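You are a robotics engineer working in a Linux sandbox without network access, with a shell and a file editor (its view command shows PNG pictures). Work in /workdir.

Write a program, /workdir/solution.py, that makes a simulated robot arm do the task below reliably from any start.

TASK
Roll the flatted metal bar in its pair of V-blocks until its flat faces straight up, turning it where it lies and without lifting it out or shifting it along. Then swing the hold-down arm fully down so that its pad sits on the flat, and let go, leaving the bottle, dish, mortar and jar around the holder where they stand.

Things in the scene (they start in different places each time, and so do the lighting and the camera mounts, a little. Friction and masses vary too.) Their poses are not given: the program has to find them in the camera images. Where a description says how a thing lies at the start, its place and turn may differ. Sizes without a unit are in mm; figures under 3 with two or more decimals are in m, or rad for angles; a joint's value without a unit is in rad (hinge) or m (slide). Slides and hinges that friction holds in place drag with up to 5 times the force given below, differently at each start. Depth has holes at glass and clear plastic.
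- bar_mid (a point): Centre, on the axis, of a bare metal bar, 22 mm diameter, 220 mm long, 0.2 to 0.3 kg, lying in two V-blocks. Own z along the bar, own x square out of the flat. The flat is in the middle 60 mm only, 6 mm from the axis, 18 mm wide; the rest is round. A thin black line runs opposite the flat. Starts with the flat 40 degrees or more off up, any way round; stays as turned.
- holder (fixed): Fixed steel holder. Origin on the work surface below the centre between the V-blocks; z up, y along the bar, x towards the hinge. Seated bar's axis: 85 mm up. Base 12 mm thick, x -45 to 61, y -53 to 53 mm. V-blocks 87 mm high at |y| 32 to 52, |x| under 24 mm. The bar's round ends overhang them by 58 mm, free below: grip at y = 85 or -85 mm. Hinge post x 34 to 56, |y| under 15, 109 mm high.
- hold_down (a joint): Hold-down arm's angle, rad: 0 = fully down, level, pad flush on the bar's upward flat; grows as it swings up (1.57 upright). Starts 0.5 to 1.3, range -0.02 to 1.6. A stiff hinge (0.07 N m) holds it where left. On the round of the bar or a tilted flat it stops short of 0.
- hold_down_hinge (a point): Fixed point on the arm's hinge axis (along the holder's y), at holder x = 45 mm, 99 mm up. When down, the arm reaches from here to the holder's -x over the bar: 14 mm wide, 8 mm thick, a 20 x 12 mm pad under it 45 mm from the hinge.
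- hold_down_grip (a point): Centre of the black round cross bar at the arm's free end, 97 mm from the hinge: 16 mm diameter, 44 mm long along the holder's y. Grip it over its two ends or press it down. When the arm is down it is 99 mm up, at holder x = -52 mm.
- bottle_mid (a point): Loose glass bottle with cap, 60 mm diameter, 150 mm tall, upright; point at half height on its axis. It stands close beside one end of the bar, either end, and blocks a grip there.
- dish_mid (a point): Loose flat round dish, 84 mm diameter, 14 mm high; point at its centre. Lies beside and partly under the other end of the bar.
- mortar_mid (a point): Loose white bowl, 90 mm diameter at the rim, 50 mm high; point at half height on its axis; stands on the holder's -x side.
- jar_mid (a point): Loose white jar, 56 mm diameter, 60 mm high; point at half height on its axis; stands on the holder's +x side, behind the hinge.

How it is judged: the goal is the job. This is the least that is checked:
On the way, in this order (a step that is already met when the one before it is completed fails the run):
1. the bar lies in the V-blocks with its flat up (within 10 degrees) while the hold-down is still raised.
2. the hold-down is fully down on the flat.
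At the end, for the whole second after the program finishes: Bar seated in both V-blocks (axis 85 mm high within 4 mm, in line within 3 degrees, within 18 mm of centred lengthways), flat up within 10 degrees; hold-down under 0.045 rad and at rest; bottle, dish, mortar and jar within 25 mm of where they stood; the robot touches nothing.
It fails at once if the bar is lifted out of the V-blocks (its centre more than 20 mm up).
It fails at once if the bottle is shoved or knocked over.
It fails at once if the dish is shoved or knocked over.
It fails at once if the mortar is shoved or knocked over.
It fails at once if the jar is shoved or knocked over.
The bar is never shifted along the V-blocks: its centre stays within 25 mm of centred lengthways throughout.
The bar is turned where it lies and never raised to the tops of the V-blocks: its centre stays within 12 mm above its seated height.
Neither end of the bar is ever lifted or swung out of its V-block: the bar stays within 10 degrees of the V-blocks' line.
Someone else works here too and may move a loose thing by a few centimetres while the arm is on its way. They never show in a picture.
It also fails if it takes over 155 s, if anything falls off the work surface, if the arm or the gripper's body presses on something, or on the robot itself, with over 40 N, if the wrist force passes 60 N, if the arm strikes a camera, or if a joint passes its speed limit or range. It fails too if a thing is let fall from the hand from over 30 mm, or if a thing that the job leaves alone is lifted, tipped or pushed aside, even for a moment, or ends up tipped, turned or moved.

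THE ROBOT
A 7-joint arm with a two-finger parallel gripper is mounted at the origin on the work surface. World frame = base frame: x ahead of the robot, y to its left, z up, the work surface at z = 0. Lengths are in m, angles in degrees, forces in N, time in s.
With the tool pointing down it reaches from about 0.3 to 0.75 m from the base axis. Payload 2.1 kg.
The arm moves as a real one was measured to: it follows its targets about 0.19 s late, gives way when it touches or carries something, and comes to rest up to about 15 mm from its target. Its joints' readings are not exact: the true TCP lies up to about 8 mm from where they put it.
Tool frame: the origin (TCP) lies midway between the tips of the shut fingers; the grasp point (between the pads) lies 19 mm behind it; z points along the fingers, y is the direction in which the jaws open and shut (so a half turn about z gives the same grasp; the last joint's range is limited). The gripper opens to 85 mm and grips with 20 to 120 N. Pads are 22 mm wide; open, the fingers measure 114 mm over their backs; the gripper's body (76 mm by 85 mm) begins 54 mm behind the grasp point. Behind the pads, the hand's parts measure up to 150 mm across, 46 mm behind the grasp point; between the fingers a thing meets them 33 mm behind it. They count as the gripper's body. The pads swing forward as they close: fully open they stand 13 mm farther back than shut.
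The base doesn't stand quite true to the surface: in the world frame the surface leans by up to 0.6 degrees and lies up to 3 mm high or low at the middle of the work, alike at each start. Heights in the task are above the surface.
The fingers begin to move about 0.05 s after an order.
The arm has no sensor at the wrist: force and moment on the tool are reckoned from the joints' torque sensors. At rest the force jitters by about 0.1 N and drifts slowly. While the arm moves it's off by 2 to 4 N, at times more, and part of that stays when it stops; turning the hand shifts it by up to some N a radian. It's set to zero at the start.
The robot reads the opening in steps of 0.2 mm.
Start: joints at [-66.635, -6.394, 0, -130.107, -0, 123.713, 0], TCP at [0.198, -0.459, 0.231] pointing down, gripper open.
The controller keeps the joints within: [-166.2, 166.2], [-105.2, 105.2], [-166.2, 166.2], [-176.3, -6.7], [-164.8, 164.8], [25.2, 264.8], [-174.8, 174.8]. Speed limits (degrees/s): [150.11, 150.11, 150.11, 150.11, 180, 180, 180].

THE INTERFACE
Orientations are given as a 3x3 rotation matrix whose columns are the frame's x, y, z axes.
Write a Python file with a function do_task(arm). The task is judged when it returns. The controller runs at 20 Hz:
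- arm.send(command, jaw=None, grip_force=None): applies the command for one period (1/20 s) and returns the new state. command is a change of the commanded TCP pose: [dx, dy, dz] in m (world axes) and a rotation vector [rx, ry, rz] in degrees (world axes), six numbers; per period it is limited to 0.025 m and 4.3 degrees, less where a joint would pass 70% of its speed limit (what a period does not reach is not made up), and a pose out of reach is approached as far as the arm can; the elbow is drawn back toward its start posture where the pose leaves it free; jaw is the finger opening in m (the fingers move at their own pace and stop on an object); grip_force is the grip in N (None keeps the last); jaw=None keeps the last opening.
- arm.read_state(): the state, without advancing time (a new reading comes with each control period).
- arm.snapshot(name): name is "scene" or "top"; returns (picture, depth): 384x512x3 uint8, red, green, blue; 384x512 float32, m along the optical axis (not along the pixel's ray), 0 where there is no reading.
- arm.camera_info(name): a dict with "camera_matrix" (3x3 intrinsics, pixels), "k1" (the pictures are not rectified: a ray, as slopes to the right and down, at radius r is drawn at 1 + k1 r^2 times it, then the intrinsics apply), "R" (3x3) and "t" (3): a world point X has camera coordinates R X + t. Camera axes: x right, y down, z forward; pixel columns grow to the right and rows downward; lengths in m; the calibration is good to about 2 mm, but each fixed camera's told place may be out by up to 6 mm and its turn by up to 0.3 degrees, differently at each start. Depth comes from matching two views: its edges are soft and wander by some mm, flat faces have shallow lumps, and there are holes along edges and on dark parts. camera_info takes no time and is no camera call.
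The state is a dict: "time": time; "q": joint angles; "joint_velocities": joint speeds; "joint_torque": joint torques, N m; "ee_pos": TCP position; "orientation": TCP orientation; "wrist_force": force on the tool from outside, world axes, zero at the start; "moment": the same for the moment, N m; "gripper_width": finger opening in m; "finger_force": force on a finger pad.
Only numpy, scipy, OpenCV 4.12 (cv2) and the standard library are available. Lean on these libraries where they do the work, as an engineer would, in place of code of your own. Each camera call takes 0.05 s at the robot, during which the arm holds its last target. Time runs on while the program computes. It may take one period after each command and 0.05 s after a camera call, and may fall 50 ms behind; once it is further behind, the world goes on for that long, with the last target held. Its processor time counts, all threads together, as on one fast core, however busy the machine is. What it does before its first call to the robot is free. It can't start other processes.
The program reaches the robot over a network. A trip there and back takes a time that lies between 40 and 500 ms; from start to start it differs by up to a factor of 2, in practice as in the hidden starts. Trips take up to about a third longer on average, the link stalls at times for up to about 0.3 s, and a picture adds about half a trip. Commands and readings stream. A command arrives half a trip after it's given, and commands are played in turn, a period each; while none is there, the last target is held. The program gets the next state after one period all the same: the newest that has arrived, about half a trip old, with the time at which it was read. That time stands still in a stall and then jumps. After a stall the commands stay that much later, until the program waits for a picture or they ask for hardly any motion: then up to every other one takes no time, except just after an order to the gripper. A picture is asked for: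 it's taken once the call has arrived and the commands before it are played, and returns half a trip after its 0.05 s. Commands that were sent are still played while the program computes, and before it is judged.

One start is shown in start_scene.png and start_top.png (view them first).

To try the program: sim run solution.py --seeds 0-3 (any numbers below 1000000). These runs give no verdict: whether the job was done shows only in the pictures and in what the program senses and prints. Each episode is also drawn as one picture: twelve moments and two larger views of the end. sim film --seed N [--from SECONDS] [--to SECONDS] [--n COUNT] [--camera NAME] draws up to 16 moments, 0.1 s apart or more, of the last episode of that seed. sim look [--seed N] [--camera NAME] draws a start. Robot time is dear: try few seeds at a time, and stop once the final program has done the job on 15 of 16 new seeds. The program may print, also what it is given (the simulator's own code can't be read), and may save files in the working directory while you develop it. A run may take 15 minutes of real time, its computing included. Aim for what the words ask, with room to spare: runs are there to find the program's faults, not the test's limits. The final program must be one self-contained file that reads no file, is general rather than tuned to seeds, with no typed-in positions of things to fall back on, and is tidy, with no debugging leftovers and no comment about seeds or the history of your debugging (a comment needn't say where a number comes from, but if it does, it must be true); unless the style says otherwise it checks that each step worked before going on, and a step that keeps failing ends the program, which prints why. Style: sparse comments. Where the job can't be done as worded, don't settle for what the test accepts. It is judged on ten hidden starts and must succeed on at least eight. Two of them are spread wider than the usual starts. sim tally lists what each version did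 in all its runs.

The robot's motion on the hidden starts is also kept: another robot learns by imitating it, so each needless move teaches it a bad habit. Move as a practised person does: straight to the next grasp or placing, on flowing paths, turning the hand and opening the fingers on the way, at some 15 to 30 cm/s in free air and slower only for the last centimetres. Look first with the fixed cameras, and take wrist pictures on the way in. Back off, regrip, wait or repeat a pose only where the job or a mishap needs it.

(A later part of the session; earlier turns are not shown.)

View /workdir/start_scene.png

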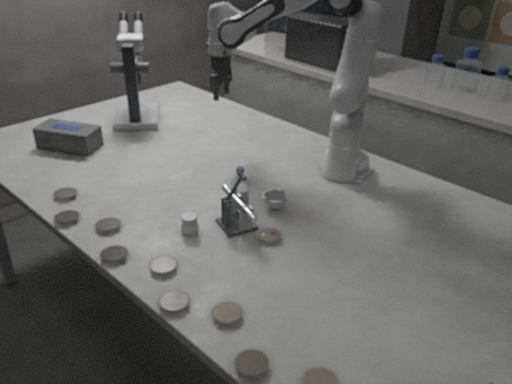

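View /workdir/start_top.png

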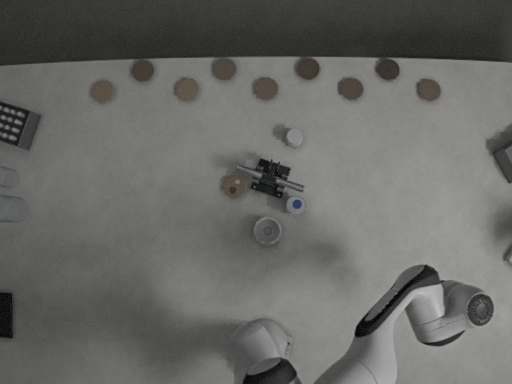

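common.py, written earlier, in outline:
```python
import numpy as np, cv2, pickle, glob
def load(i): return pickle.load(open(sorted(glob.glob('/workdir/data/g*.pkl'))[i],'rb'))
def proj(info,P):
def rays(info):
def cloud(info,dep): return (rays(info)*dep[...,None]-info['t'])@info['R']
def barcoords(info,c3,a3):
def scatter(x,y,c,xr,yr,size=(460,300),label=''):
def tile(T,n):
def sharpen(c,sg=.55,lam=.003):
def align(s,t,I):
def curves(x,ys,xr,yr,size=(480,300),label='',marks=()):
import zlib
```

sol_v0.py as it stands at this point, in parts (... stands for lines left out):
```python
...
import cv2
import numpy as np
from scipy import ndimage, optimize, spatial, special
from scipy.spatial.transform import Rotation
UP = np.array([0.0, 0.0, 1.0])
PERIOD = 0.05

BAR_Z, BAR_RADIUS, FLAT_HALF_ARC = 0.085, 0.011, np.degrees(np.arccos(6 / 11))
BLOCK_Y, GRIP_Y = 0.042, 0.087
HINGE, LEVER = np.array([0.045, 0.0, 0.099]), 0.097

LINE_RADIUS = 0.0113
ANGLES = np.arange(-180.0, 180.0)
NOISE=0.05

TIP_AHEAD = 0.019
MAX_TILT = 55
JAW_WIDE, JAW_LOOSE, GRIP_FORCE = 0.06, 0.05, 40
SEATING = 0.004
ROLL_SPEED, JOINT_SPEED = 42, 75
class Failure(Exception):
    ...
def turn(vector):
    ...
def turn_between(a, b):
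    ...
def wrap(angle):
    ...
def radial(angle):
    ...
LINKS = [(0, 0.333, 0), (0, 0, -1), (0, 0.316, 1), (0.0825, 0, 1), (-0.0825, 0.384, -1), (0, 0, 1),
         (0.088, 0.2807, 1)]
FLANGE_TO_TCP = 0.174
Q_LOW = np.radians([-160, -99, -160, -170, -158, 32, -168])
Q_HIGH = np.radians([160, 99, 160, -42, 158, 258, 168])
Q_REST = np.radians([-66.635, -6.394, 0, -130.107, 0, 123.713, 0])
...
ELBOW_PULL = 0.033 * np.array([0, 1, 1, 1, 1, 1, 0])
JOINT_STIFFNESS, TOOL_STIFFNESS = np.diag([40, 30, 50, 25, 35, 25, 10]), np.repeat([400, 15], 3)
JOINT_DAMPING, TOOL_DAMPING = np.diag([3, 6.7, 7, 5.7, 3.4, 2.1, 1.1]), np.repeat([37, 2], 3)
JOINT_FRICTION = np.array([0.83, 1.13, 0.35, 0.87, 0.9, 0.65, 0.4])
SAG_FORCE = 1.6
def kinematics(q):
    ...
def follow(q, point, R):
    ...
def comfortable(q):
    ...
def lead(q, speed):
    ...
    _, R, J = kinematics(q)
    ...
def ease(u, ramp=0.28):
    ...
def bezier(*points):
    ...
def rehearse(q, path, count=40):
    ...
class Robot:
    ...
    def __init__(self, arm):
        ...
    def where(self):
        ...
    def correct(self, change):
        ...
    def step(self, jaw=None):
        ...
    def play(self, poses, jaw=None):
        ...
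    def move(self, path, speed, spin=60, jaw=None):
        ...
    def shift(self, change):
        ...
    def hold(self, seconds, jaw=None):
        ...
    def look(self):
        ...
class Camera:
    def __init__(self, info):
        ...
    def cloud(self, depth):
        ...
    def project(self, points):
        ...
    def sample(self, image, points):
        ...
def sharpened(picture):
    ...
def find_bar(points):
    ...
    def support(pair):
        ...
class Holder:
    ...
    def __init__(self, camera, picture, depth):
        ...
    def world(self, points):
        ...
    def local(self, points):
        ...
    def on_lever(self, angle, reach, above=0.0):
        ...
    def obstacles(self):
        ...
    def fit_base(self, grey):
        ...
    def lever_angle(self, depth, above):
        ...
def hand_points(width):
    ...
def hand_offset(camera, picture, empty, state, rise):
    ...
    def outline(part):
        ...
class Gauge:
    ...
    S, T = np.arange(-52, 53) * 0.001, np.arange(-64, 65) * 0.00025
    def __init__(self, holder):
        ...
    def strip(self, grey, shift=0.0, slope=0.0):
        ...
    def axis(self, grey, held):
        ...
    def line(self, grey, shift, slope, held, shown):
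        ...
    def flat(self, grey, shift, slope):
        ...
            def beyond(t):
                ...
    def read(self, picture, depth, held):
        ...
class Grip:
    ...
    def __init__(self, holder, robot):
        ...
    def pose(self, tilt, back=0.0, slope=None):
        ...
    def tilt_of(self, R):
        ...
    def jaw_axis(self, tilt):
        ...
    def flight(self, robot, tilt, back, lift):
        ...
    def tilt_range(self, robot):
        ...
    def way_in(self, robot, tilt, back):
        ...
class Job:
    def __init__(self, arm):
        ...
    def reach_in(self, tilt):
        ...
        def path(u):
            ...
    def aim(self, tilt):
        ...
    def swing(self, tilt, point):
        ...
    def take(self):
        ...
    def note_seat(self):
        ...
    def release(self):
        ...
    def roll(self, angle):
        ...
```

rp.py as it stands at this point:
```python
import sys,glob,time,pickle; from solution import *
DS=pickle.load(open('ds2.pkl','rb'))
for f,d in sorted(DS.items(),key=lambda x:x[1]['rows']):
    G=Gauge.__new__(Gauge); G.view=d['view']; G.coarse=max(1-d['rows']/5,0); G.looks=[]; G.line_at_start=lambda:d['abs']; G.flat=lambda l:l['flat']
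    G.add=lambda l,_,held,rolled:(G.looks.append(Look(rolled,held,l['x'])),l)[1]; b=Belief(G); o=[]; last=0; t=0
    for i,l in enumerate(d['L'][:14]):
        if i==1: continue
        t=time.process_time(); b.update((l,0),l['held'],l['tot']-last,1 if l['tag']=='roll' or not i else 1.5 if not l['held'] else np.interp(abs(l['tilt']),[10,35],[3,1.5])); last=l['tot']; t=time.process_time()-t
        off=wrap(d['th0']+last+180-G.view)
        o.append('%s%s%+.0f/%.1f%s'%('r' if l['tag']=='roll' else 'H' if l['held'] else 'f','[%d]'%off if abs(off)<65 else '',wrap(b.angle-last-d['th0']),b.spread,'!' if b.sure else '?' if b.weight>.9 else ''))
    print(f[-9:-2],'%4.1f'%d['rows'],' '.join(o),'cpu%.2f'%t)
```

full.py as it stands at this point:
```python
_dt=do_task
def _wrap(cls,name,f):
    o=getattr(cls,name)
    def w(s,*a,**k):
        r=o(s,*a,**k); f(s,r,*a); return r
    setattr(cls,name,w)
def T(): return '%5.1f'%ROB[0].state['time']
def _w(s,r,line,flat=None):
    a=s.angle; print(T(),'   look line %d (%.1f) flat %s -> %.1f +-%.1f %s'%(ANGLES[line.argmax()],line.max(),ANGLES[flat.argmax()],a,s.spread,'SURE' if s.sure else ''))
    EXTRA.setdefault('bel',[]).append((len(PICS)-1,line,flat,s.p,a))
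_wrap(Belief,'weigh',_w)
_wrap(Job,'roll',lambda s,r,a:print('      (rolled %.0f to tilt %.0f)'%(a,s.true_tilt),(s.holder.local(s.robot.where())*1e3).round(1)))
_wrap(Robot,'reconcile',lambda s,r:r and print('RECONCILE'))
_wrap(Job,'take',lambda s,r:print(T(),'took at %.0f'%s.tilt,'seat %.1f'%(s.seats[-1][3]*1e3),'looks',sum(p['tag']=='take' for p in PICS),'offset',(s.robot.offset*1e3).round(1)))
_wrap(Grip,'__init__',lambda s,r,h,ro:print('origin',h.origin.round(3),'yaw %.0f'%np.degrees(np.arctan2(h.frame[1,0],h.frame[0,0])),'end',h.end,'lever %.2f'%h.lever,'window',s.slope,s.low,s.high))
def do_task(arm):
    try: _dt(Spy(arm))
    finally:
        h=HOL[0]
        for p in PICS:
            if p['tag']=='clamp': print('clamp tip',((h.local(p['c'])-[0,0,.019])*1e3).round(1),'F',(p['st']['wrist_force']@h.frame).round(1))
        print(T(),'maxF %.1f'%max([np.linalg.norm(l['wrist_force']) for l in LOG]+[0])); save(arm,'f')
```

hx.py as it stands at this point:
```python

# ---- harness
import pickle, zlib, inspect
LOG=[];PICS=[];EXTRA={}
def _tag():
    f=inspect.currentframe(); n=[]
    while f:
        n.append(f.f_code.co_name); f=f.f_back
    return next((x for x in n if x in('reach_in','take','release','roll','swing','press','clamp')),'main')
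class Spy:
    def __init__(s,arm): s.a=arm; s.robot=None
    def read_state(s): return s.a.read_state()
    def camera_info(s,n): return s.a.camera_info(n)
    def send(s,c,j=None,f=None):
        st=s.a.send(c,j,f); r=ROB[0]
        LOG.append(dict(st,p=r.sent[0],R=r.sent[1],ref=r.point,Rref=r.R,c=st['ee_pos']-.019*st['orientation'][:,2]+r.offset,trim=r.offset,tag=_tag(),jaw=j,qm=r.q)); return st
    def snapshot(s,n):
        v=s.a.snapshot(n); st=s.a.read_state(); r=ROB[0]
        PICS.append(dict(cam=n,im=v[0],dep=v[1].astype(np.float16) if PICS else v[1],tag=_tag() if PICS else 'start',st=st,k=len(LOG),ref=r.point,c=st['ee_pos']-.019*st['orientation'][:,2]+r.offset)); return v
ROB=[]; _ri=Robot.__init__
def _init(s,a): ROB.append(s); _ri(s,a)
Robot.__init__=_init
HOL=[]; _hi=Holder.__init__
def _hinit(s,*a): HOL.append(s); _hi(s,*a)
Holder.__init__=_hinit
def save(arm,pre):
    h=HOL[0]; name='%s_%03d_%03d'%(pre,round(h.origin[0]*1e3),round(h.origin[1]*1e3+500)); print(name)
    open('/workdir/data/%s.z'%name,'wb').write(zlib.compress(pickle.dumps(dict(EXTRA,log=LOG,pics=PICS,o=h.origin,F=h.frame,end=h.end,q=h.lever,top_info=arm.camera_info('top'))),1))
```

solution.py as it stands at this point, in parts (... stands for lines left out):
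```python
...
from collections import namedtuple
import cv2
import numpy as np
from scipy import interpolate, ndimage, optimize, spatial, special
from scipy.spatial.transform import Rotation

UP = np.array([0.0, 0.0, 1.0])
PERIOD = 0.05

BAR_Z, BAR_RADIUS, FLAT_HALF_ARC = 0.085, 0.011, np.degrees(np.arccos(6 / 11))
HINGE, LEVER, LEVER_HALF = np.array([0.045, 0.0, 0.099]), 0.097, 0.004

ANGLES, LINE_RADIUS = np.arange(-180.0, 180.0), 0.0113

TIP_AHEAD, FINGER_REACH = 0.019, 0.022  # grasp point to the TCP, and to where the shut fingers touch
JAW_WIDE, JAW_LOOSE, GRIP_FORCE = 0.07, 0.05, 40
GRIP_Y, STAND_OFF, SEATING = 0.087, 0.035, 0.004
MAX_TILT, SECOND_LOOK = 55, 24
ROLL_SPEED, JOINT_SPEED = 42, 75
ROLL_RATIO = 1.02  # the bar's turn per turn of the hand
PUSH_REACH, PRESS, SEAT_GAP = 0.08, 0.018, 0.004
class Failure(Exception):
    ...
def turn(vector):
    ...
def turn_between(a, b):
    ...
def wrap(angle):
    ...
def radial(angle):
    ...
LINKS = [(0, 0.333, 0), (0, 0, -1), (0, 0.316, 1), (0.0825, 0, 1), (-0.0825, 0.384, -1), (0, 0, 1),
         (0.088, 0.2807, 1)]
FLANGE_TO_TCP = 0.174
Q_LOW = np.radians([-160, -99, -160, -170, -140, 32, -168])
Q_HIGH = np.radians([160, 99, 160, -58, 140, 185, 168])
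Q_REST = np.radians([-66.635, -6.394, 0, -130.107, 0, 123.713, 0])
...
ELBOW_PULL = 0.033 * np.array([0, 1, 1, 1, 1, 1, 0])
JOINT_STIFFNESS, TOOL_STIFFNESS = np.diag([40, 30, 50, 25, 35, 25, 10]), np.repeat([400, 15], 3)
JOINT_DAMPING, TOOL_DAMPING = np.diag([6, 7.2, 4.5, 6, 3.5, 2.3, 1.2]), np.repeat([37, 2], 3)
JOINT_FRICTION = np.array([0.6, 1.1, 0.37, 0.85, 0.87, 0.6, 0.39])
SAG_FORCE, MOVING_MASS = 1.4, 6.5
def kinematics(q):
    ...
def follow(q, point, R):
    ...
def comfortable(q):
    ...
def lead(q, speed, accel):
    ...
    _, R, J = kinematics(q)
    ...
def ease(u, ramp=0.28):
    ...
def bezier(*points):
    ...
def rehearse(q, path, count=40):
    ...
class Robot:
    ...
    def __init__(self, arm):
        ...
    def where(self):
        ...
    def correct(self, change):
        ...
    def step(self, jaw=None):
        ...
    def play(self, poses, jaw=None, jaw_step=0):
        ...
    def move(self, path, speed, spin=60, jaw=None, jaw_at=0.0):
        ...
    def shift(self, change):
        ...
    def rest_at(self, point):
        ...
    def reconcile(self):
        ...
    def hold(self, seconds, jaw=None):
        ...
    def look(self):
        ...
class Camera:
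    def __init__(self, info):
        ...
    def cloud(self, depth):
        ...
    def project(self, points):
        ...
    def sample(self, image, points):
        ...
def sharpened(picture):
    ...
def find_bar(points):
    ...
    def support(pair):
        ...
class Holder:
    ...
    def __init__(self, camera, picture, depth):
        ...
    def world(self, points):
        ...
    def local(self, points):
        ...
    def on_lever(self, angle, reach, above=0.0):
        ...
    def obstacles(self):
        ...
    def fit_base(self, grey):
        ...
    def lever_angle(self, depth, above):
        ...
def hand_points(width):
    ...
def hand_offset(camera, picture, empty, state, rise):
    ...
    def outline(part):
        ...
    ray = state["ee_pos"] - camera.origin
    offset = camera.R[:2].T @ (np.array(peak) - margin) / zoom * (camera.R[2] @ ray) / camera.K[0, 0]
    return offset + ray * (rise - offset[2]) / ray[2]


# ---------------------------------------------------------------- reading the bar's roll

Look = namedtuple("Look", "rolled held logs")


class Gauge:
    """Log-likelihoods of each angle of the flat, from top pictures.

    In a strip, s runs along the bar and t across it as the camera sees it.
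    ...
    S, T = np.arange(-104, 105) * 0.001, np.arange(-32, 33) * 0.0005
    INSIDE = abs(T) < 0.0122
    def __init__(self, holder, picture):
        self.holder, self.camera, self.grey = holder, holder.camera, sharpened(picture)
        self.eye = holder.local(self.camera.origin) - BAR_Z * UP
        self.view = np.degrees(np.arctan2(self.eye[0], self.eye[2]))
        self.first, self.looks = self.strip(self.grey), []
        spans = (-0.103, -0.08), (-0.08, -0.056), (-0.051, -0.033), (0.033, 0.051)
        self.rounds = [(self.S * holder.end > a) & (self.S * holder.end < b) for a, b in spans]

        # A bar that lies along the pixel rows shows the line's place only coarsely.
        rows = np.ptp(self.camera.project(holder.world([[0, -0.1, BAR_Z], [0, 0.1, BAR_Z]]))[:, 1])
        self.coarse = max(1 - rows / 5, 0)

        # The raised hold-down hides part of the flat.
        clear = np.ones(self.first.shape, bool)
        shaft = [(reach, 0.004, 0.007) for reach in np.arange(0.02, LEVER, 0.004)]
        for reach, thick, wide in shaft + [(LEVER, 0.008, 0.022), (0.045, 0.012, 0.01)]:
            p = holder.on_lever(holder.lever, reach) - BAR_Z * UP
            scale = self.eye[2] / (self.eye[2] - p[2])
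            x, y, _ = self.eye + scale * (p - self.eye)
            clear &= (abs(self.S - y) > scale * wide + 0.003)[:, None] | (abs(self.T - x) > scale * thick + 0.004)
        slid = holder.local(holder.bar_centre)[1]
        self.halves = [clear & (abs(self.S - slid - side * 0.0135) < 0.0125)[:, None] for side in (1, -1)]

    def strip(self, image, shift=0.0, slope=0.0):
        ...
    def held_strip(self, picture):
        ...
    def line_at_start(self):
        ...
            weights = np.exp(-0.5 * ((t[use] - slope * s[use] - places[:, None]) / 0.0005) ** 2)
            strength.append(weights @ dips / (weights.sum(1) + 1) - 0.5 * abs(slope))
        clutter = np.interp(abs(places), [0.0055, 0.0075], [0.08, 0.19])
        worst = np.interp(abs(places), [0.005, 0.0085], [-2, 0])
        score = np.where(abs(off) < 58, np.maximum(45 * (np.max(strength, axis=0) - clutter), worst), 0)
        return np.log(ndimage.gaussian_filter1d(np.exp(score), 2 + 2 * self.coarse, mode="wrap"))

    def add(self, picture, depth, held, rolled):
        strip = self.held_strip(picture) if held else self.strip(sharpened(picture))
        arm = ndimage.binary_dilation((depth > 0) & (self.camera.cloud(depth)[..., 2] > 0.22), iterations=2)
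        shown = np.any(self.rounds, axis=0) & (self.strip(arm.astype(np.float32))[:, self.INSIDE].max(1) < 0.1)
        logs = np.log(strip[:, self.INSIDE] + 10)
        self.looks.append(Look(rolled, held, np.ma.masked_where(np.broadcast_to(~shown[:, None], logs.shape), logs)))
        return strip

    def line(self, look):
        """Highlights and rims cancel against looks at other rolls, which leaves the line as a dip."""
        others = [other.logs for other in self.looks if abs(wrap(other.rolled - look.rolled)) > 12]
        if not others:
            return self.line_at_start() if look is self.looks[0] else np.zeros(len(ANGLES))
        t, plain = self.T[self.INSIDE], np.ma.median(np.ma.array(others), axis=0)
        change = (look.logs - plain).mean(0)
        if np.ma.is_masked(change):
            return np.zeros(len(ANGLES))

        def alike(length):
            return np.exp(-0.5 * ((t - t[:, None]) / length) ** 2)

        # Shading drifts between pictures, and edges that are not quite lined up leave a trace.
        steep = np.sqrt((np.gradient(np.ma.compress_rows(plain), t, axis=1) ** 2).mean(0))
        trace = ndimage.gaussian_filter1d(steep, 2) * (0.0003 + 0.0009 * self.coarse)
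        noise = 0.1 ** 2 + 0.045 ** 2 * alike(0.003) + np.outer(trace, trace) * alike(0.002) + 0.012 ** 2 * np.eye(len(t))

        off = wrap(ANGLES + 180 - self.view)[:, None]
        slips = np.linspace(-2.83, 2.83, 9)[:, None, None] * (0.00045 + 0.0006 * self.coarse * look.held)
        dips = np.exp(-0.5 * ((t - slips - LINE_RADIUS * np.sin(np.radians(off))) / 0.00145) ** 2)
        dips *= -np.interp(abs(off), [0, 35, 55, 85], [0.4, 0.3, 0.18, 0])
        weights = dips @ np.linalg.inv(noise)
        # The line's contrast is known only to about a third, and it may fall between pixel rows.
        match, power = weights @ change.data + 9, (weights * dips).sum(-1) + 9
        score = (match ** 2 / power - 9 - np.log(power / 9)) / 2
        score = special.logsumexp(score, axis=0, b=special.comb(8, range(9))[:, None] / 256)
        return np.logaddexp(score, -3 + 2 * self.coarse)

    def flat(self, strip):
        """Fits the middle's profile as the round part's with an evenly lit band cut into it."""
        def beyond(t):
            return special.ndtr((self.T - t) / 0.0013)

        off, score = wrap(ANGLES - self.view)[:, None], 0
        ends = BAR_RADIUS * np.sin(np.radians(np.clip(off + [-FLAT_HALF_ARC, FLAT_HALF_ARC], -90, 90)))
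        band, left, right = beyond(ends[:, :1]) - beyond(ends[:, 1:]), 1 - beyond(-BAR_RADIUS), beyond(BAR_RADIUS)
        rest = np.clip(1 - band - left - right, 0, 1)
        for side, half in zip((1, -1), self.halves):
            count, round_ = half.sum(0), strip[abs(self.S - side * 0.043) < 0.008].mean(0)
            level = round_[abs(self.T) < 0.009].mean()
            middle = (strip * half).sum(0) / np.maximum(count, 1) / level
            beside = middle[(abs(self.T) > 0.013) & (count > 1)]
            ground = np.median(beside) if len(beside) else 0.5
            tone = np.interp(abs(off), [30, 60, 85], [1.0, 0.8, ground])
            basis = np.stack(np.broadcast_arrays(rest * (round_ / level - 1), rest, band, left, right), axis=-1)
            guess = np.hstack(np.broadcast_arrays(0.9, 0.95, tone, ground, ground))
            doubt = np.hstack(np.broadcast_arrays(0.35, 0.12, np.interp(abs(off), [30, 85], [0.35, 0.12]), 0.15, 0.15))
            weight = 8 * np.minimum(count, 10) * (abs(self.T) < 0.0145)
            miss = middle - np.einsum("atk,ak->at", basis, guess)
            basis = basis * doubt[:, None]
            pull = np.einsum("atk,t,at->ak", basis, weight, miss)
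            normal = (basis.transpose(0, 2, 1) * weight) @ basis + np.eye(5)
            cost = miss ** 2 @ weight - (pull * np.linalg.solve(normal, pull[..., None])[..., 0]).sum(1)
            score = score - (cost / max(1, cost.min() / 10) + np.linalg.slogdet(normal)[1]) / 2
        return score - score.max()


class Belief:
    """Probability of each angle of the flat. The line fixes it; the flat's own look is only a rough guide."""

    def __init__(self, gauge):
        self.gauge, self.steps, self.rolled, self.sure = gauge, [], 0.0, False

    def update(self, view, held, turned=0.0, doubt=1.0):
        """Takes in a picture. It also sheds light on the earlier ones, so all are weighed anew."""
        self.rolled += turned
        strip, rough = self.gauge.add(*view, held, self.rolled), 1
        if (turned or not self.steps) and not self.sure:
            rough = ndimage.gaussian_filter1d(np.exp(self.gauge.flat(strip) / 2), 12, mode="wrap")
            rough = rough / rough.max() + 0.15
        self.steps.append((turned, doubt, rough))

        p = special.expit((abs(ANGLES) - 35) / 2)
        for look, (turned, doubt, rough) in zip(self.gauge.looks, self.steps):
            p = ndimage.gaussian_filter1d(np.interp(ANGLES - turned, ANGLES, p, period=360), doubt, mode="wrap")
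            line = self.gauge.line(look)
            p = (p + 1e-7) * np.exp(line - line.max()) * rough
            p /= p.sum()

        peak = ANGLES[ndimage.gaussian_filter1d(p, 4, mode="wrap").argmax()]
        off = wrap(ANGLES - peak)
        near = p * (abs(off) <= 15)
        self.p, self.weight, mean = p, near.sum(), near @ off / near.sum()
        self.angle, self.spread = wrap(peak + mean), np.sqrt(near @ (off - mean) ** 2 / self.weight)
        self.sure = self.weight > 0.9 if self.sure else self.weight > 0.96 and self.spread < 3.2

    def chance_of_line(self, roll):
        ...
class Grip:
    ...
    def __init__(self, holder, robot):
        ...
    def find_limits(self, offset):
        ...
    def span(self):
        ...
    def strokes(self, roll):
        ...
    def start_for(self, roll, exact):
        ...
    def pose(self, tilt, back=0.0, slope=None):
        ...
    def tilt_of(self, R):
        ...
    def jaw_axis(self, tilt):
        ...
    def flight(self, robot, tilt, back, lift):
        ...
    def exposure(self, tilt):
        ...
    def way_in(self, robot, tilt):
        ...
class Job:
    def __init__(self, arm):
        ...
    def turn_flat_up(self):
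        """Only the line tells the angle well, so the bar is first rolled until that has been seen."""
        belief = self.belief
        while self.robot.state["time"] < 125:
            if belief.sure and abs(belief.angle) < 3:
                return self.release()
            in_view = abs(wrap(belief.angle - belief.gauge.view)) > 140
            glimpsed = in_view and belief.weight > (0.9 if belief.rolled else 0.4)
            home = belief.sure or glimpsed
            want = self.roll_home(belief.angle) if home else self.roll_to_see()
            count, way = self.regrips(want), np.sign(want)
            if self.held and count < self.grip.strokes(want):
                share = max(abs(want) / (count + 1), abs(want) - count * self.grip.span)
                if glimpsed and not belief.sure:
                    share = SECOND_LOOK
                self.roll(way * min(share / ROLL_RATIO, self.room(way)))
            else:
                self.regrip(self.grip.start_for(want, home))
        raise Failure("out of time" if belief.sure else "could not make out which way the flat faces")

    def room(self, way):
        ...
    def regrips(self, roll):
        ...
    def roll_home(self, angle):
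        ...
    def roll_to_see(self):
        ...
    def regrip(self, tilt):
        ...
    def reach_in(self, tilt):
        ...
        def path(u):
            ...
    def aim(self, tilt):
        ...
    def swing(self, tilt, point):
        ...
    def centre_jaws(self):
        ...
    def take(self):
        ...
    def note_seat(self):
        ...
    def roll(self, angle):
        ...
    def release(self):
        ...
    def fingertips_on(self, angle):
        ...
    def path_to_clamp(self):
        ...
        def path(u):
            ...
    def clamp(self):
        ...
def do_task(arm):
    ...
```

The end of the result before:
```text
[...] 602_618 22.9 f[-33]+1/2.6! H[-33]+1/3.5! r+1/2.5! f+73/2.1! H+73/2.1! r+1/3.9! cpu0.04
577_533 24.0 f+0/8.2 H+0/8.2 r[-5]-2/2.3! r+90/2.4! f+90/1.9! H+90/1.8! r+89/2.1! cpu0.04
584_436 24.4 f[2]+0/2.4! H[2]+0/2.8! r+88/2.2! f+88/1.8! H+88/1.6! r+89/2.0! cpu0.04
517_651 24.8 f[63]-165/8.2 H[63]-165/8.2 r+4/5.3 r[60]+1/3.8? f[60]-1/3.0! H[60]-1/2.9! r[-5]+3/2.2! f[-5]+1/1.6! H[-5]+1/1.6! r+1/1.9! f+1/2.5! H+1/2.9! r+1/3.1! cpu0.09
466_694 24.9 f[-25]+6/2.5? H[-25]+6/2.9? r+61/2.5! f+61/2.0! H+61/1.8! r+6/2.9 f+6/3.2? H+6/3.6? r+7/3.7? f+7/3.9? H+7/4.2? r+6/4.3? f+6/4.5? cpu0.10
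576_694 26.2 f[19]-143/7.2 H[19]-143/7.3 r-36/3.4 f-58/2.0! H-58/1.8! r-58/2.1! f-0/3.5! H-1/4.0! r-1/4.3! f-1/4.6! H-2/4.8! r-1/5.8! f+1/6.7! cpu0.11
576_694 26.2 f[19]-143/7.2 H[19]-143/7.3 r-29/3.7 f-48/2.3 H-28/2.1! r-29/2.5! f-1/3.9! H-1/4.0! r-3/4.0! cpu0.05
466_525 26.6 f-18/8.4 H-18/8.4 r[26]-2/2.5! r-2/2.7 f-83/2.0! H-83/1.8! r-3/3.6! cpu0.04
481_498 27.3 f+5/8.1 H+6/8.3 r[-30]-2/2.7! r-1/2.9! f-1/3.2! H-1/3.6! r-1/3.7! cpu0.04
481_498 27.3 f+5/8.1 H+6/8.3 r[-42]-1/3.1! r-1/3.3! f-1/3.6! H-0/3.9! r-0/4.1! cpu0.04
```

```bash
cd /workdir && python - <<'E'
s=open('solution.py').read()
a="""            return np.zeros(len(ANGLES))

        def alike"""
assert a in s
s=s.replace(a,"""            return np.zeros(len(ANGLES))
        change = np.minimum(change.data, np.median(change.data) + 0.03)  # bumps are the other looks' lines

        def alike""").replace("weights @ change.data + 9","weights @ change + 9")
open('solution.py','w').write(s)
E
python rp.py
```

```text
600_640  0.1 f[60]+26/8.2 H[60]+26/8.2 r[-9]+22/5.5? f[-9]+13/2.2! H[-9]+14/3.5! r[-56]+14/3.2! f[-56]+13/2.5! H[-56]+13/3.4! r+13/3.5! f+11/3.9! H+12/4.8! r+12/4.9! cpu0.09
469_512  0.8 f[-61]-19/8.7 H[-61]-19/8.7 r[14]+10/4.1? r+9/4.2? f+8/4.5? H+9/4.2? r+10/4.2? f+10/4.5? H+11/4.7? r+9/4.8? f+9/5.0? H+9/5.2? r[-5]+4/3.7? cpu0.11
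481_576  1.1 f[-20]+1/4.2? H[-20]+1/4.4? r-0/2.8! r[-18]-0/2.6! r-0/2.8! f-0/3.2! H-0/3.5! r-1/3.7! cpu0.05
547_531  3.0 f[30]+78/8.2 H[30]+78/8.2 r+4/4.5? r[0]+8/5.1? r+8/4.5? f+6/4.1? H+6/4.2? r+6/3.7? cpu0.05
553_434  6.0 f-16/8.7 H-16/8.7 r[45]-2/3.6? f[45]-3/2.6! H[45]-0/2.6! r[23]-2/1.8! f[23]-2/1.7! H[23]-2/1.7! r[-40]-3/1.8! f[-40]-4/1.9! H[-40]-5/2.0! r[-24]-4/1.8! r[-10]-5/1.6! cpu0.10
596_548  7.2 f-14/7.2 H-14/7.4 r[24]+10/3.6? f[24]+5/2.3! H[24]+8/2.2! r[2]+6/1.7! r[62]+3/1.8! f[62]+1/2.3! H[62]-2/2.6! r-1/2.7! f-0/3.1! H-0/3.5! r+0/3.6! cpu0.10
593_356  8.8 f[32]+7/3.7 H[32]+7/3.9 r+6/2.6! f+6/3.3! H+6/4.1! r+7/3.9! f+6/4.2! H+7/4.3! r+7/4.4! f+7/4.6! H+7/4.9! r+7/4.9! f+7/5.1! cpu0.11
442_469  9.7 f-2/8.2 H-2/8.2 r[-18]+2/2.4! r[-44]+2/2.0! f[-44]+1/2.0! H[-44]+2/2.0! r[-29]+1/1.7! r[-15]+0/1.6! r[-1]-1/1.5! r[13]-0/1.5! r[27]-0/1.5! r[41]-0/1.6! f[41]+0/1.8! cpu0.10
485_653 13.8 f+3/8.4 H+3/8.4 r[2]+0/2.6! r[63]-1/2.6! f[63]-1/2.7! H[63]-1/2.7! r-1/2.9! f-1/3.3! H-0/3.7! r-0/3.8! cpu0.07
445_527 17.6 f[-58]-163/7.0 H[-58]-163/7.2 r+4/3.0! r[-52]+2/2.4! f[-52]+2/2.2! H[-52]+3/2.3! r[9]+4/1.8! r+4/2.2! f+4/2.5! H+4/2.7! r+3/2.9! cpu0.08
440_645 18.9 f[11]-4/3.0 H[11]-4/4.2 r[42]+2/1.9! f[42]+1/1.9! H[42]+2/2.0! r+2/2.3! f+2/2.7! H+1/3.1! r+1/3.3! cpu0.06
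543_530 19.1 f+5/8.2 H+5/8.2 r[-38]+5/2.7! r+5/2.9! f+5/3.3! H+5/3.8! r+5/3.9! cpu0.05
556_464 22.1 f[48]-146/8.3 H[48]-146/8.3 r+4/3.4? r[55]+3/3.0! f[55]+2/2.7! H[55]+1/2.9! r[-14]+4/1.9! r[-29]+4/1.7! f[-29]+4/1.7! H[-29]+4/1.9! r+4/2.2! f+4/2.7! H+4/3.4! cpu0.11
602_618 22.9 f[-33]+1/2.6! H[-33]+1/3.5! r+1/2.5! f+1/2.9! H+1/3.7! r+1/3.8! cpu0.04
577_533 24.0 f+0/8.2 H+0/8.2 r[-5]-1/2.4! r-1/2.6! f-1/3.0! H-1/3.6! r-1/3.8! cpu0.05
584_436 24.4 f[2]+0/2.4! H[2]+0/2.8! r+0/2.1! f+0/2.7! H+0/3.1! r+1/3.3 cpu0.04
517_651 24.8 f[63]-165/8.2 H[63]-165/8.2 r+7/5.5 r[60]+6/4.5? f[60]+2/3.2? H[60]+0/3.0! r[-5]+0/1.8! f[-5]+2/1.5! H[-5]+1/1.6! r+1/1.9! f+1/2.4! H+1/2.9! r+1/3.1! cpu0.10
466_694 24.9 f[-25]+6/2.5? H[-25]+6/2.9? r+6/2.1! f+6/2.4! H+5/2.7! r+7/3.0! f+6/3.3! H+6/3.6! r+6/3.8! f+6/4.0! H+6/4.3! r+6/4.4! f+6/4.7! cpu0.10
576_694 26.2 f[19]-143/7.2 H[19]-143/7.3 r-30/3.5? f-29/2.7! H-28/2.5! r-29/2.8! f+0/3.6! H-0/4.0! r-1/4.3! f-1/4.7! H-2/4.9! r-1/5.8! f+1/6.7! cpu0.10
576_694 26.2 f[19]-143/7.2 H[19]-143/7.3 r-2/3.2! f-16/5.7! H-21/2.3! r-22/2.7! f-6/4.5! H-2/4.1! r-4/4.1! cpu0.06
466_525 26.6 f-18/8.4 H-18/8.4 r[26]-3/2.5! r-3/2.7! f-3/3.1! H-3/3.4! r-3/3.6! cpu0.05
481_498 27.3 f+5/8.1 H+6/8.3 r[-30]-1/2.7! r-1/2.9! f-1/3.2! H-1/3.6! r-1/3.7! cpu0.05
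481_498 27.3 f+5/8.1 H+6/8.3 r[-42]-1/3.1! r-1/3.3! f-1/3.6! H-0/3.9! r-0/4.1! cpu0.05
```

```bash
cd /workdir && cat > rp3.py <<'E'
import sys,pickle; from solution import *; from common import curves,tile
DS=pickle.load(open('ds2.pkl','rb')); T=[]
for f,n in(('old/f_576_694.z',5),('old2/f_576_694.z',6),('old/f_584_436.z',7)):
    d=DS[f]; G=Gauge.__new__(Gauge); G.view=d['view']; G.coarse=0; L=[l for i,l in enumerate(d['L'][:n]) if i!=1]; G.looks=[Look(l['tot'],l['held'],l['x']) for l in L]; t=G.T[G.INSIDE]
    for k in G.looks[:4] if n<7 else G.looks[2:6]:
        ot=[o.logs for o in G.looks if abs(o.rolled-k.rolled)>12]; D=(k.logs-np.ma.median(np.ma.array(ot),0)).mean(0).data; off=wrap(d['th0']+k.rolled+180-G.view); sc=G.line(k); o=wrap(ANGLES+180-G.view); m=np.argsort(o)[95:-95]
        T.append(np.vstack([curves(t*1e3,[D,k.logs.mean(0).data-4.6],(-12,12),(-.7,.9),(450,200),'%s off %.0f'%(f,off),[11.3*np.sin(np.radians(off))] if abs(off)<90 else []),curves(11.3*np.sin(np.radians(o[m])),[sc[m]],(-12,12),(-4,12),(450,120))]))
cv2.imwrite('z.png',tile(T,4))
E
python rp3.py
```

View /workdir/z.png

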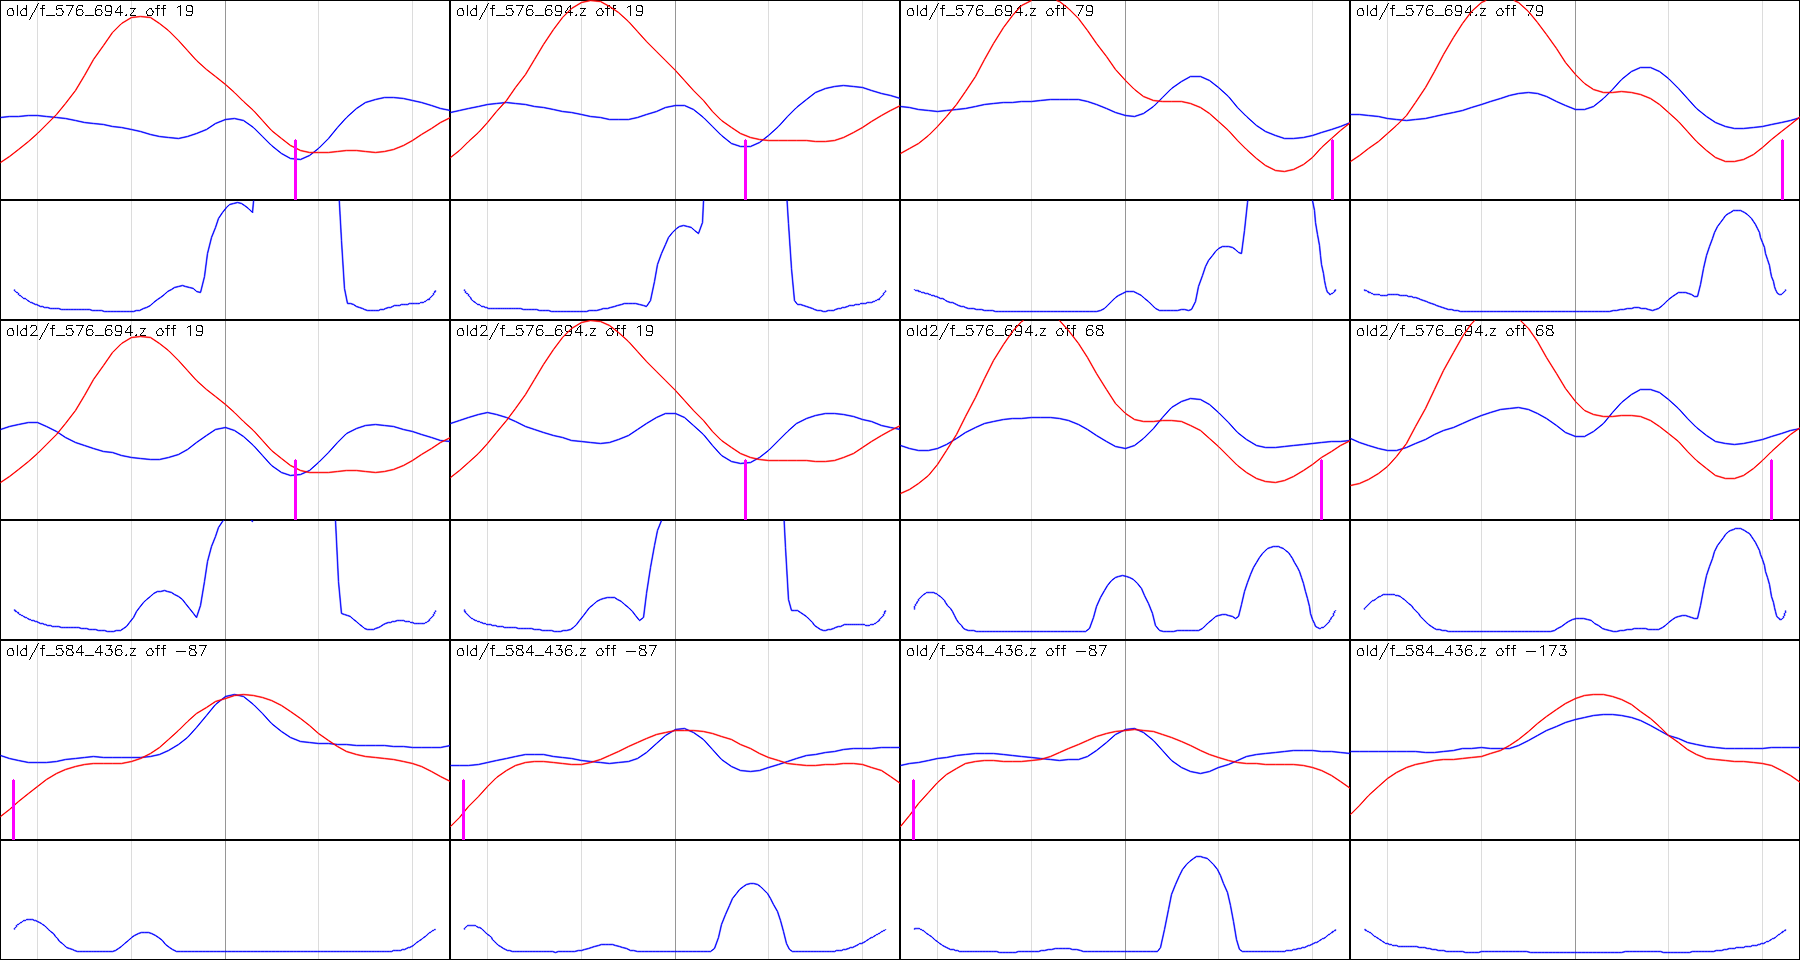

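```bash
cd /workdir && python - <<'E'
s=open('solution.py').read()
def rep(a,b):
    global s
    assert s.count(a)==1,(s.count(a),a); s=s.replace(a,b)
i=s.index("    def add(self, picture"); j=s.index("    def flat(self, strip)")
s=s[:i]+'''    def add(self, picture, depth, held, rolled, drift):
        strip = self.held_strip(picture) if held else self.strip(sharpened(picture))
        arm = ndimage.binary_dilation((depth > 0) & (self.camera.cloud(depth)[..., 2] > 0.22), iterations=2)
        shown = np.any(self.rounds, axis=0) & (self.strip(arm.astype(np.float32))[:, self.INSIDE].max(1) < 0.1)
        logs = np.log(strip[:, self.INSIDE] + 10)
        if shown.sum() > 20:
            logs = np.ma.masked_where(np.broadcast_to(~shown[:, None], logs.shape), logs)
            self.looks = self.looks[-15:] + [Look(held, rolled, drift, logs)]
        return strip

    def line(self, rolled, drift):
        """Fits all looks at once: highlights and rims are the same in each, while the line is a dip that moves."""
        held, turns, drifts, logs = zip(*self.looks)
        t, count, plain = self.T[self.INSIDE], len(logs), np.ma.array(logs).mean(0)
        changes = np.array([(log - plain).mean(0) for log in logs])

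        # Shading varies between pictures, and edges that are not quite lined up leave a trace.
        steep = np.sqrt((np.gradient(np.ma.compress_rows(plain), t, axis=1) ** 2).mean(0))
        trace = ndimage.gaussian_filter1d(steep, 2) * (0.0003 + 0.0009 * self.coarse)
        noise = sum(np.outer(size, size) * np.exp(-0.5 * ((t - t[:, None]) / length) ** 2) for size, length in
                    ((0.1, 1), (0.05, 0.003), (trace, 0.002), (0.018, 0.0012), (0.012, 0.0001)))
        whiten = np.linalg.inv(np.linalg.cholesky(noise)).T

        # Each look's dip may differ from the expected one in depth and in place.
        off = np.radians(wrap(ANGLES[:, None] + turns - rolled + 180 - self.view))
        across = (t - LINE_RADIUS * np.sin(off)[..., None]) / LINE_BLUR
        dips = -np.interp(abs(off), [0, 0.6, 0.95, 1.5], [0.4, 0.3, 0.18, 0])[..., None] * np.exp(-across ** 2 / 2)
        shapes = np.hstack([dips, dips * across / LINE_BLUR]) @ whiten
        gram = shapes @ shapes.transpose(0, 2, 1) * np.tile(np.eye(count) - 1 / count, (2, 2))
        match = (shapes * np.tile(changes @ whiten, (2, 1))).sum(-1)
        pace, since = np.radians(LINE_RADIUS * np.cos(off)), drift - np.array(drifts)
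        doubt = np.zeros_like(gram)
        doubt[:, :count, :count] = np.eye(count) * (0.3 + 0.3 * self.coarse) ** 2
        doubt[:, count:, count:] = (pace[:, :, None] * pace[:, None] * np.minimum.outer(since, since) + 0.0003 ** 2
                                    + np.diag(0.00035 + 0.0006 * self.coarse * np.array(held)) ** 2)
        miss, system = match - gram[..., :count].sum(-1), np.eye(2 * count) + doubt @ gram
        gained = (miss * np.linalg.solve(system, doubt @ miss[..., None])[..., 0]).sum(1)
        return ((match + miss)[:, :count].sum(1) + gained - np.linalg.slogdet(system)[1]) / 2

'''+s[j:]
rep('"rolled held logs"','"held rolled drift logs"')
rep("ANGLES, LINE_RADIUS = np.arange(-180.0, 180.0), 0.0113","ANGLES = np.arange(-180.0, 180.0)\nLINE_RADIUS, LINE_BLUR = 0.0113, 0.00145")
i=s.index("    def __init__(self, gauge):"); j=s.index("        peak = ANGLES[ndimage")
s=s[:i]+'''    def __init__(self, gauge):
        self.gauge, self.rolled, self.drift, self.sure = gauge, 0.0, 0.0, False
        self.rough = special.expit((abs(ANGLES) - 35) / 2) * np.exp(gauge.line_at_start())

    def update(self, view, held, turned=0.0, doubt=1.0):
        """Takes in a picture; since the last one the bar has turned by so much, give or take the doubt."""
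        self.rolled, self.drift = self.rolled + turned, self.drift + doubt ** 2
        strip = self.gauge.add(*view, held, self.rolled, self.drift)
        rough = np.interp(ANGLES - turned, ANGLES, self.rough, period=360)
        self.rough = ndimage.gaussian_filter1d(rough, doubt, mode="wrap")
        if not self.sure and (turned or len(self.gauge.looks) == 1):
            flat = ndimage.gaussian_filter1d(np.exp(self.gauge.flat(strip) / 2), 12, mode="wrap")
            self.rough *= flat / flat.max() + 0.15
        p = special.softmax(np.log(self.rough + 1e-30) + self.gauge.line(self.rolled, self.drift))

'''+s[j:]
open('solution.py','w').write(s)
E
sed -i 's/G.add=lambda l,_,held,rolled:(G.looks.append(Look(rolled,held,l\[.x.\])),l)\[1\]/G.add=lambda l,_,held,rolled,dr:(G.looks.append(Look(held,rolled,dr,l["x"])),l)[1]/' rp.py
python - <<'E'
s=open('/workdir/rp.py').read()
s=s.replace("    print(f[-9:-2]","    sc=G.line(b.rolled,b.drift); e=abs(wrap(ANGLES-b.angle)); o.append('margin %.0f'%(sc[e<10].max()-sc[e>22].max()))\n    print(f[-9:-2]")
open('/workdir/rp.py','w').write(s)
E
OMP_NUM_THREADS=1 python rp.py
```

```text
600_640  0.1 f[60]+26/8.2 H[60]-12/2.9! r[-9]-11/1.6! f[-9]+12/1.8! H[-9]+12/2.0! r[-56]+13/1.7! f[-56]+12/1.7! H[-56]+12/1.8! r+13/1.7! f+12/1.8! H+12/1.8! r+13/1.7! margin 35 cpu0.02
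469_512  0.8 f[-61]-19/8.7 H[-61]-21/8.6 r[14]+7/2.9! r+7/2.6! f+7/2.3! H+7/2.2! r+7/2.2! f+7/2.2! H+7/2.2! r+7/2.1! f+7/2.1! H+7/2.0! r[-5]+3/1.0! margin 49 cpu0.02
481_576  1.1 f[-20]+1/4.3? H[-20]+1/4.8? r-0/2.6! r[-18]-0/2.5! r-1/2.2! f-1/2.2! H-1/2.1! r-1/2.0! margin 33 cpu0.01
547_531  3.0 f[30]+78/8.2 H[30]+78/8.2 r-158/7.7 r[0]-158/7.8 r+2/3.5 f-158/8.0 H-158/8.0 r+2/3.1 margin -2 cpu0.01
553_434  6.0 f-16/8.7 H-16/8.7 r[45]-2/4.2 f[45]-2/3.0! H[45]-0/2.8! r[23]-1/1.5! f[23]-2/1.3! H[23]-2/1.2! r[-40]-2/1.1! f[-40]-2/1.1! H[-40]-3/1.0! r[-24]-3/0.9! r[-10]-3/0.8! margin 100 cpu0.02
596_548  7.2 f-14/7.3 H-13/7.1 r[24]+11/4.2 f[24]+6/2.2! H[24]+7/2.0! r[2]+5/1.3! r[62]+5/1.3! f[62]+5/1.3! H[62]+5/1.3! r+5/1.3! f+5/1.3! H+5/1.3! r+5/1.3! margin 46 cpu0.02
593_356  8.8 f[32]+7/3.8 H[32]+79/8.3 r+7/2.3! f+7/2.3! H+7/2.3! r+8/2.3! f+7/2.3! H+8/2.3! r+8/2.3! f+8/2.3! H+8/2.4! r+8/2.4! f+8/2.4! margin 22 cpu0.02
442_469  9.7 f-2/8.2 H-2/8.2 r[-18]+1/1.7! r[-44]+1/1.5! f[-44]+1/1.5! H[-44]+1/1.5! r[-29]-0/1.2! r[-15]-0/1.0! r[-1]-1/0.9! r[13]-1/0.8! r[27]-1/0.8! r[41]-0/0.8! f[41]-0/0.8! margin 231 cpu0.02
485_653 13.8 f+3/8.4 H+4/8.4 r[2]+0/1.9! r[63]+0/1.8! f[63]+0/1.8! H[63]+0/1.7! r+0/1.7! f+0/1.7! H+0/1.7! r+0/1.7! margin 23 cpu0.02
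445_527 17.6 f[-58]-163/7.0 H[-58]-163/7.2 r+3/4.2? r[-52]+2/3.5? f[-52]+3/3.1! H[-52]+3/2.9! r[9]+4/1.2! r+4/1.2! f+4/1.3! H+4/1.3! r+4/1.3! margin 88 cpu0.02
440_645 18.9 f[11]-4/3.2 H[11]-2/3.0! r[42]-0/1.3! f[42]-1/1.2! H[42]-1/1.1! r-1/1.1! f-1/1.1! H-1/1.1! r-1/1.1! margin 53 cpu0.01
543_530 19.1 f+5/8.2 H+5/8.2 r[-38]+6/2.4! r+5/2.3! f+5/2.4! H+5/2.5! r+5/2.5! margin 20 cpu0.01
556_464 22.1 f[48]-146/8.3 H[48]-146/8.3 r+4/4.3 r[55]+5/4.4 f[55]+5/4.4 H[55]+5/4.6 r[-14]+5/1.5! r[-29]+5/1.3! f[-29]+5/1.2! H[-29]+5/1.1! r+5/1.1! f+5/1.1! H+5/1.1! margin 96 cpu0.02
602_618 22.9 f[-33]+1/2.8! H[-33]+1/3.7! r+1/2.1! f+1/2.0! H+1/2.2! r+1/2.4! margin 40 cpu0.01
577_533 24.0 f+0/8.2 H+0/8.2 r[-5]-1/1.7! r-1/1.7! f-1/1.7! H-1/1.7! r-1/1.7! margin 45 cpu0.01
584_436 24.4 f[2]+0/2.6! H[2]+1/2.9! r+0/1.3! f+0/1.3! H+0/1.3! r+0/1.2! margin 69 cpu0.01
517_651 24.8 f[63]-165/8.2 H[63]-165/8.2 r+6/7.0 r[60]+3/5.9 f[60]+2/5.3 H[60]+2/5.2 r[-5]+3/1.3! f[-5]+3/1.5! H[-5]+2/1.4! r+2/1.5! f+3/1.4! H+3/1.3! r+3/1.3! margin 219 cpu0.02
466_694 24.9 f[-25]+6/2.7? H[-25]+6/3.0 r+6/1.6! f+6/1.6! H+6/1.6! r+6/1.5! f+6/1.5! H+6/1.5! r+6/1.5! f+6/1.6! H+6/1.6! r+6/1.6! f+6/1.6! margin 49 cpu0.02
576_694 26.2 f[19]-143/7.2 H[19]-143/7.3 r+1/1.9! f+1/1.6! H+0/1.5! r+1/1.5! f+1/1.4! H+1/1.4! r+1/1.4! f+0/1.4! H+0/1.4! r+0/1.4! f+0/1.4! margin 47 cpu0.02
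576_694 26.2 f[19]-143/7.2 H[19]-143/7.3 r-0/1.9! f+0/1.6! H-0/1.6! r-0/1.6! f-0/1.5! H-0/1.5! r-0/1.5! margin 36 cpu0.02
466_525 26.6 f-18/8.4 H-17/8.2 r[26]-2/2.4! r-2/2.4! f-2/2.4! H-2/2.5! r-2/2.5! margin 29 cpu0.01
481_498 27.3 f+5/8.1 H+6/8.3 r[-30]-2/2.5! r-2/2.5! f-2/2.5! H-2/2.5! r-2/2.6! margin 19 cpu0.01
481_498 27.3 f+5/8.1 H+6/8.3 r[-42]-1/3.1! r-1/3.0! f-1/3.1! H-1/3.1! r-1/3.2! margin 8 cpu0.01
```

```bash
cd /workdir && python - <<'E'
s=open('solution.py').read()
def rep(a,b):
    global s
    assert s.count(a)==1,(s.count(a),a); s=s.replace(a,b)
i=s.index("        # Each look's dip may differ"); j=s.index("    def flat(self, strip)")
s=s[:i]+'''        # Each look's dip may differ from the expected one in depth and in place.
        off = wrap(ANGLES[:, None] + turns - rolled + 180 - self.view)
        depth = np.interp(abs(off), [0, 35, 55, 85], [0.4, 0.3, 0.18, 0])
        across = (t - LINE_RADIUS * np.sin(np.radians(off))[..., None]) / LINE_BLUR
        dips = -np.exp(-across ** 2 / 2) * (abs(off) < 90)[..., None]
        shapes = np.hstack([dips, depth[..., None] * dips * across / LINE_BLUR]) @ whiten
        pace, since = np.radians(LINE_RADIUS * np.cos(np.radians(off))), drift - np.array(drifts)
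        doubt = np.zeros((len(ANGLES), 2 * count, 2 * count))
        doubt[:, :count, :count] = np.eye(count) * (0.3 * depth + 0.25 * self.coarse)[..., None] ** 2
        doubt[:, count:, count:] = (pace[:, :, None] * pace[:, None] * np.minimum.outer(since, since) + 0.0003 ** 2
                                    + np.diag(0.00035 + 0.0006 * self.coarse * np.array(held)) ** 2)

        gram = shapes @ shapes.transpose(0, 2, 1) * np.tile(np.eye(count) - 1 / count, (2, 2))
        match = (shapes * np.tile(changes @ whiten, (2, 1))).sum(-1)
        miss, system = match - (gram[..., :count] * depth[:, None]).sum(-1), np.eye(2 * count) + doubt @ gram
        gained = (miss * np.linalg.solve(system, doubt @ miss[..., None])[..., 0]).sum(1)
        return (((match + miss)[:, :count] * depth).sum(1) + gained - np.linalg.slogdet(system)[1]) / 2

'''+s[j:]
rep("max(1 - rows / 5, 0)","max(1 - rows / 4, 0)")
rep("""        self.sure = self.weight > 0.9 if self.sure else self.weight > 0.96 and self.spread < 3.2
""","""        sightings = {look.rolled for look in self.gauge.looks if self.in_view(look.rolled - self.rolled, 48)}
        settled = self.weight > 0.98 and self.spread < 3 and len(sightings) > (self.gauge.coarse > 0.3)
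        self.sure = settled or self.sure and self.weight > 0.9

    def in_view(self, roll, within):
        return abs(wrap(self.angle + roll + 180 - self.gauge.view)) < within
""")
rep("""            in_view = abs(wrap(belief.angle - belief.gauge.view)) > 140
            glimpsed = in_view and belief.weight""","""            glimpsed = belief.in_view(0, 40) and belief.weight""")
open('solution.py','w').write(s)
E
sed -i 's/d\[.rows.\]\/5/d["rows"]\/4/' rp.py;  OMP_NUM_THREADS=1 python rp.py | head -8
python - <<'E'
s=open('/workdir/full.py').read()
i=s.index("def _w(s,r"); j=s.index("_wrap(Job,'roll'")
s=s[:i]+'''def _w(s,r,*a):
    print(T(),'   look %s -> %.1f +-%.1f w%.2f %s'%('H' if s.gauge.looks[-1].held else 'f',s.angle,s.spread,s.weight,'SURE' if s.sure else ''), 'coarse %.2f'%s.gauge.coarse if len(s.gauge.looks)==1 else '')
    EXTRA.setdefault('bel',[]).append((len(PICS)-1,None,None,s.p,s.angle))
_wrap(Belief,'update',_w)
'''+s[j:]
open('/workdir/full.py','w').write(s)
s=open('/workdir/hx.py').read().replace("'reach_in','take',","'reach_in','take','centre_jaws',"); open('/workdir/hx.py','w').write(s)
E
```

```text
600_640  0.1 f[60]+26/8.2 H[60]-0/3.9? r[-9]-2/5.5? f[-9]+10/1.7? H[-9]+10/1.7? r[-56]+11/1.8! f[-56]+10/1.6! H[-56]+10/1.7! r+10/1.6! f+10/1.5! H+10/1.5! r+10/1.4! margin 41 cpu0.02
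469_512  0.8 f[-61]-19/8.7 H[-61]-33/8.2 r[14]+7/2.6? r+7/2.3? f+7/2.1? H+7/2.0? r+7/2.0? f+7/2.0? H+7/2.0? r+7/1.9? f+7/1.9? H+7/1.8? r[-5]+3/0.9! margin 47 cpu0.02
481_576  1.1 f[-20]+1/4.3? H[-20]+1/4.8? r-0/2.6? r[-18]-0/2.5! r-1/2.1! f-1/2.1! H-1/2.0! r-1/2.0! margin 28 cpu0.01
547_531  3.0 f[30]+78/8.2 H[30]+78/8.2 r-158/7.7 r[0]+0/3.0 r+1/3.0 f+1/3.2 H-158/8.0 r+1/2.9 margin -1 cpu0.01
553_434  6.0 f-16/8.7 H-16/8.7 r[45]-2/4.2 f[45]-2/3.0! H[45]-0/2.8! r[23]-1/1.5! f[23]-2/1.3! H[23]-2/1.2! r[-40]-2/1.1! f[-40]-2/1.1! H[-40]-3/1.0! r[-24]-3/0.9! r[-10]-3/0.8! margin 100 cpu0.02
596_548  7.2 f-14/7.3 H-13/7.1 r[24]+11/4.2 f[24]+6/2.1! H[24]+7/2.0! r[2]+5/1.3! r[62]+5/1.3! f[62]+5/1.3! H[62]+5/1.3! r+5/1.3! f+5/1.3! H+5/1.3! r+5/1.3! margin 46 cpu0.02
593_356  8.8 f[32]+7/3.8 H[32]+79/8.3 r+7/2.3! f+7/2.3! H+7/2.3! r+8/2.3! f+8/2.3! H+8/2.3! r+8/2.3! f+8/2.3! H+8/2.3! r+8/2.3! f+8/2.4! margin 22 cpu0.02
442_469  9.7 f-2/8.2 H-2/8.2 r[-18]+1/1.7! r[-44]+1/1.5! f[-44]+1/1.5! H[-44]+1/1.5! r[-29]-0/1.2! r[-15]-0/1.0! r[-1]-1/0.9! r[13]-1/0.8! r[27]-1/0.8! r[41]-0/0.8! f[41]-0/0.8! margin 231 cpu0.02
```

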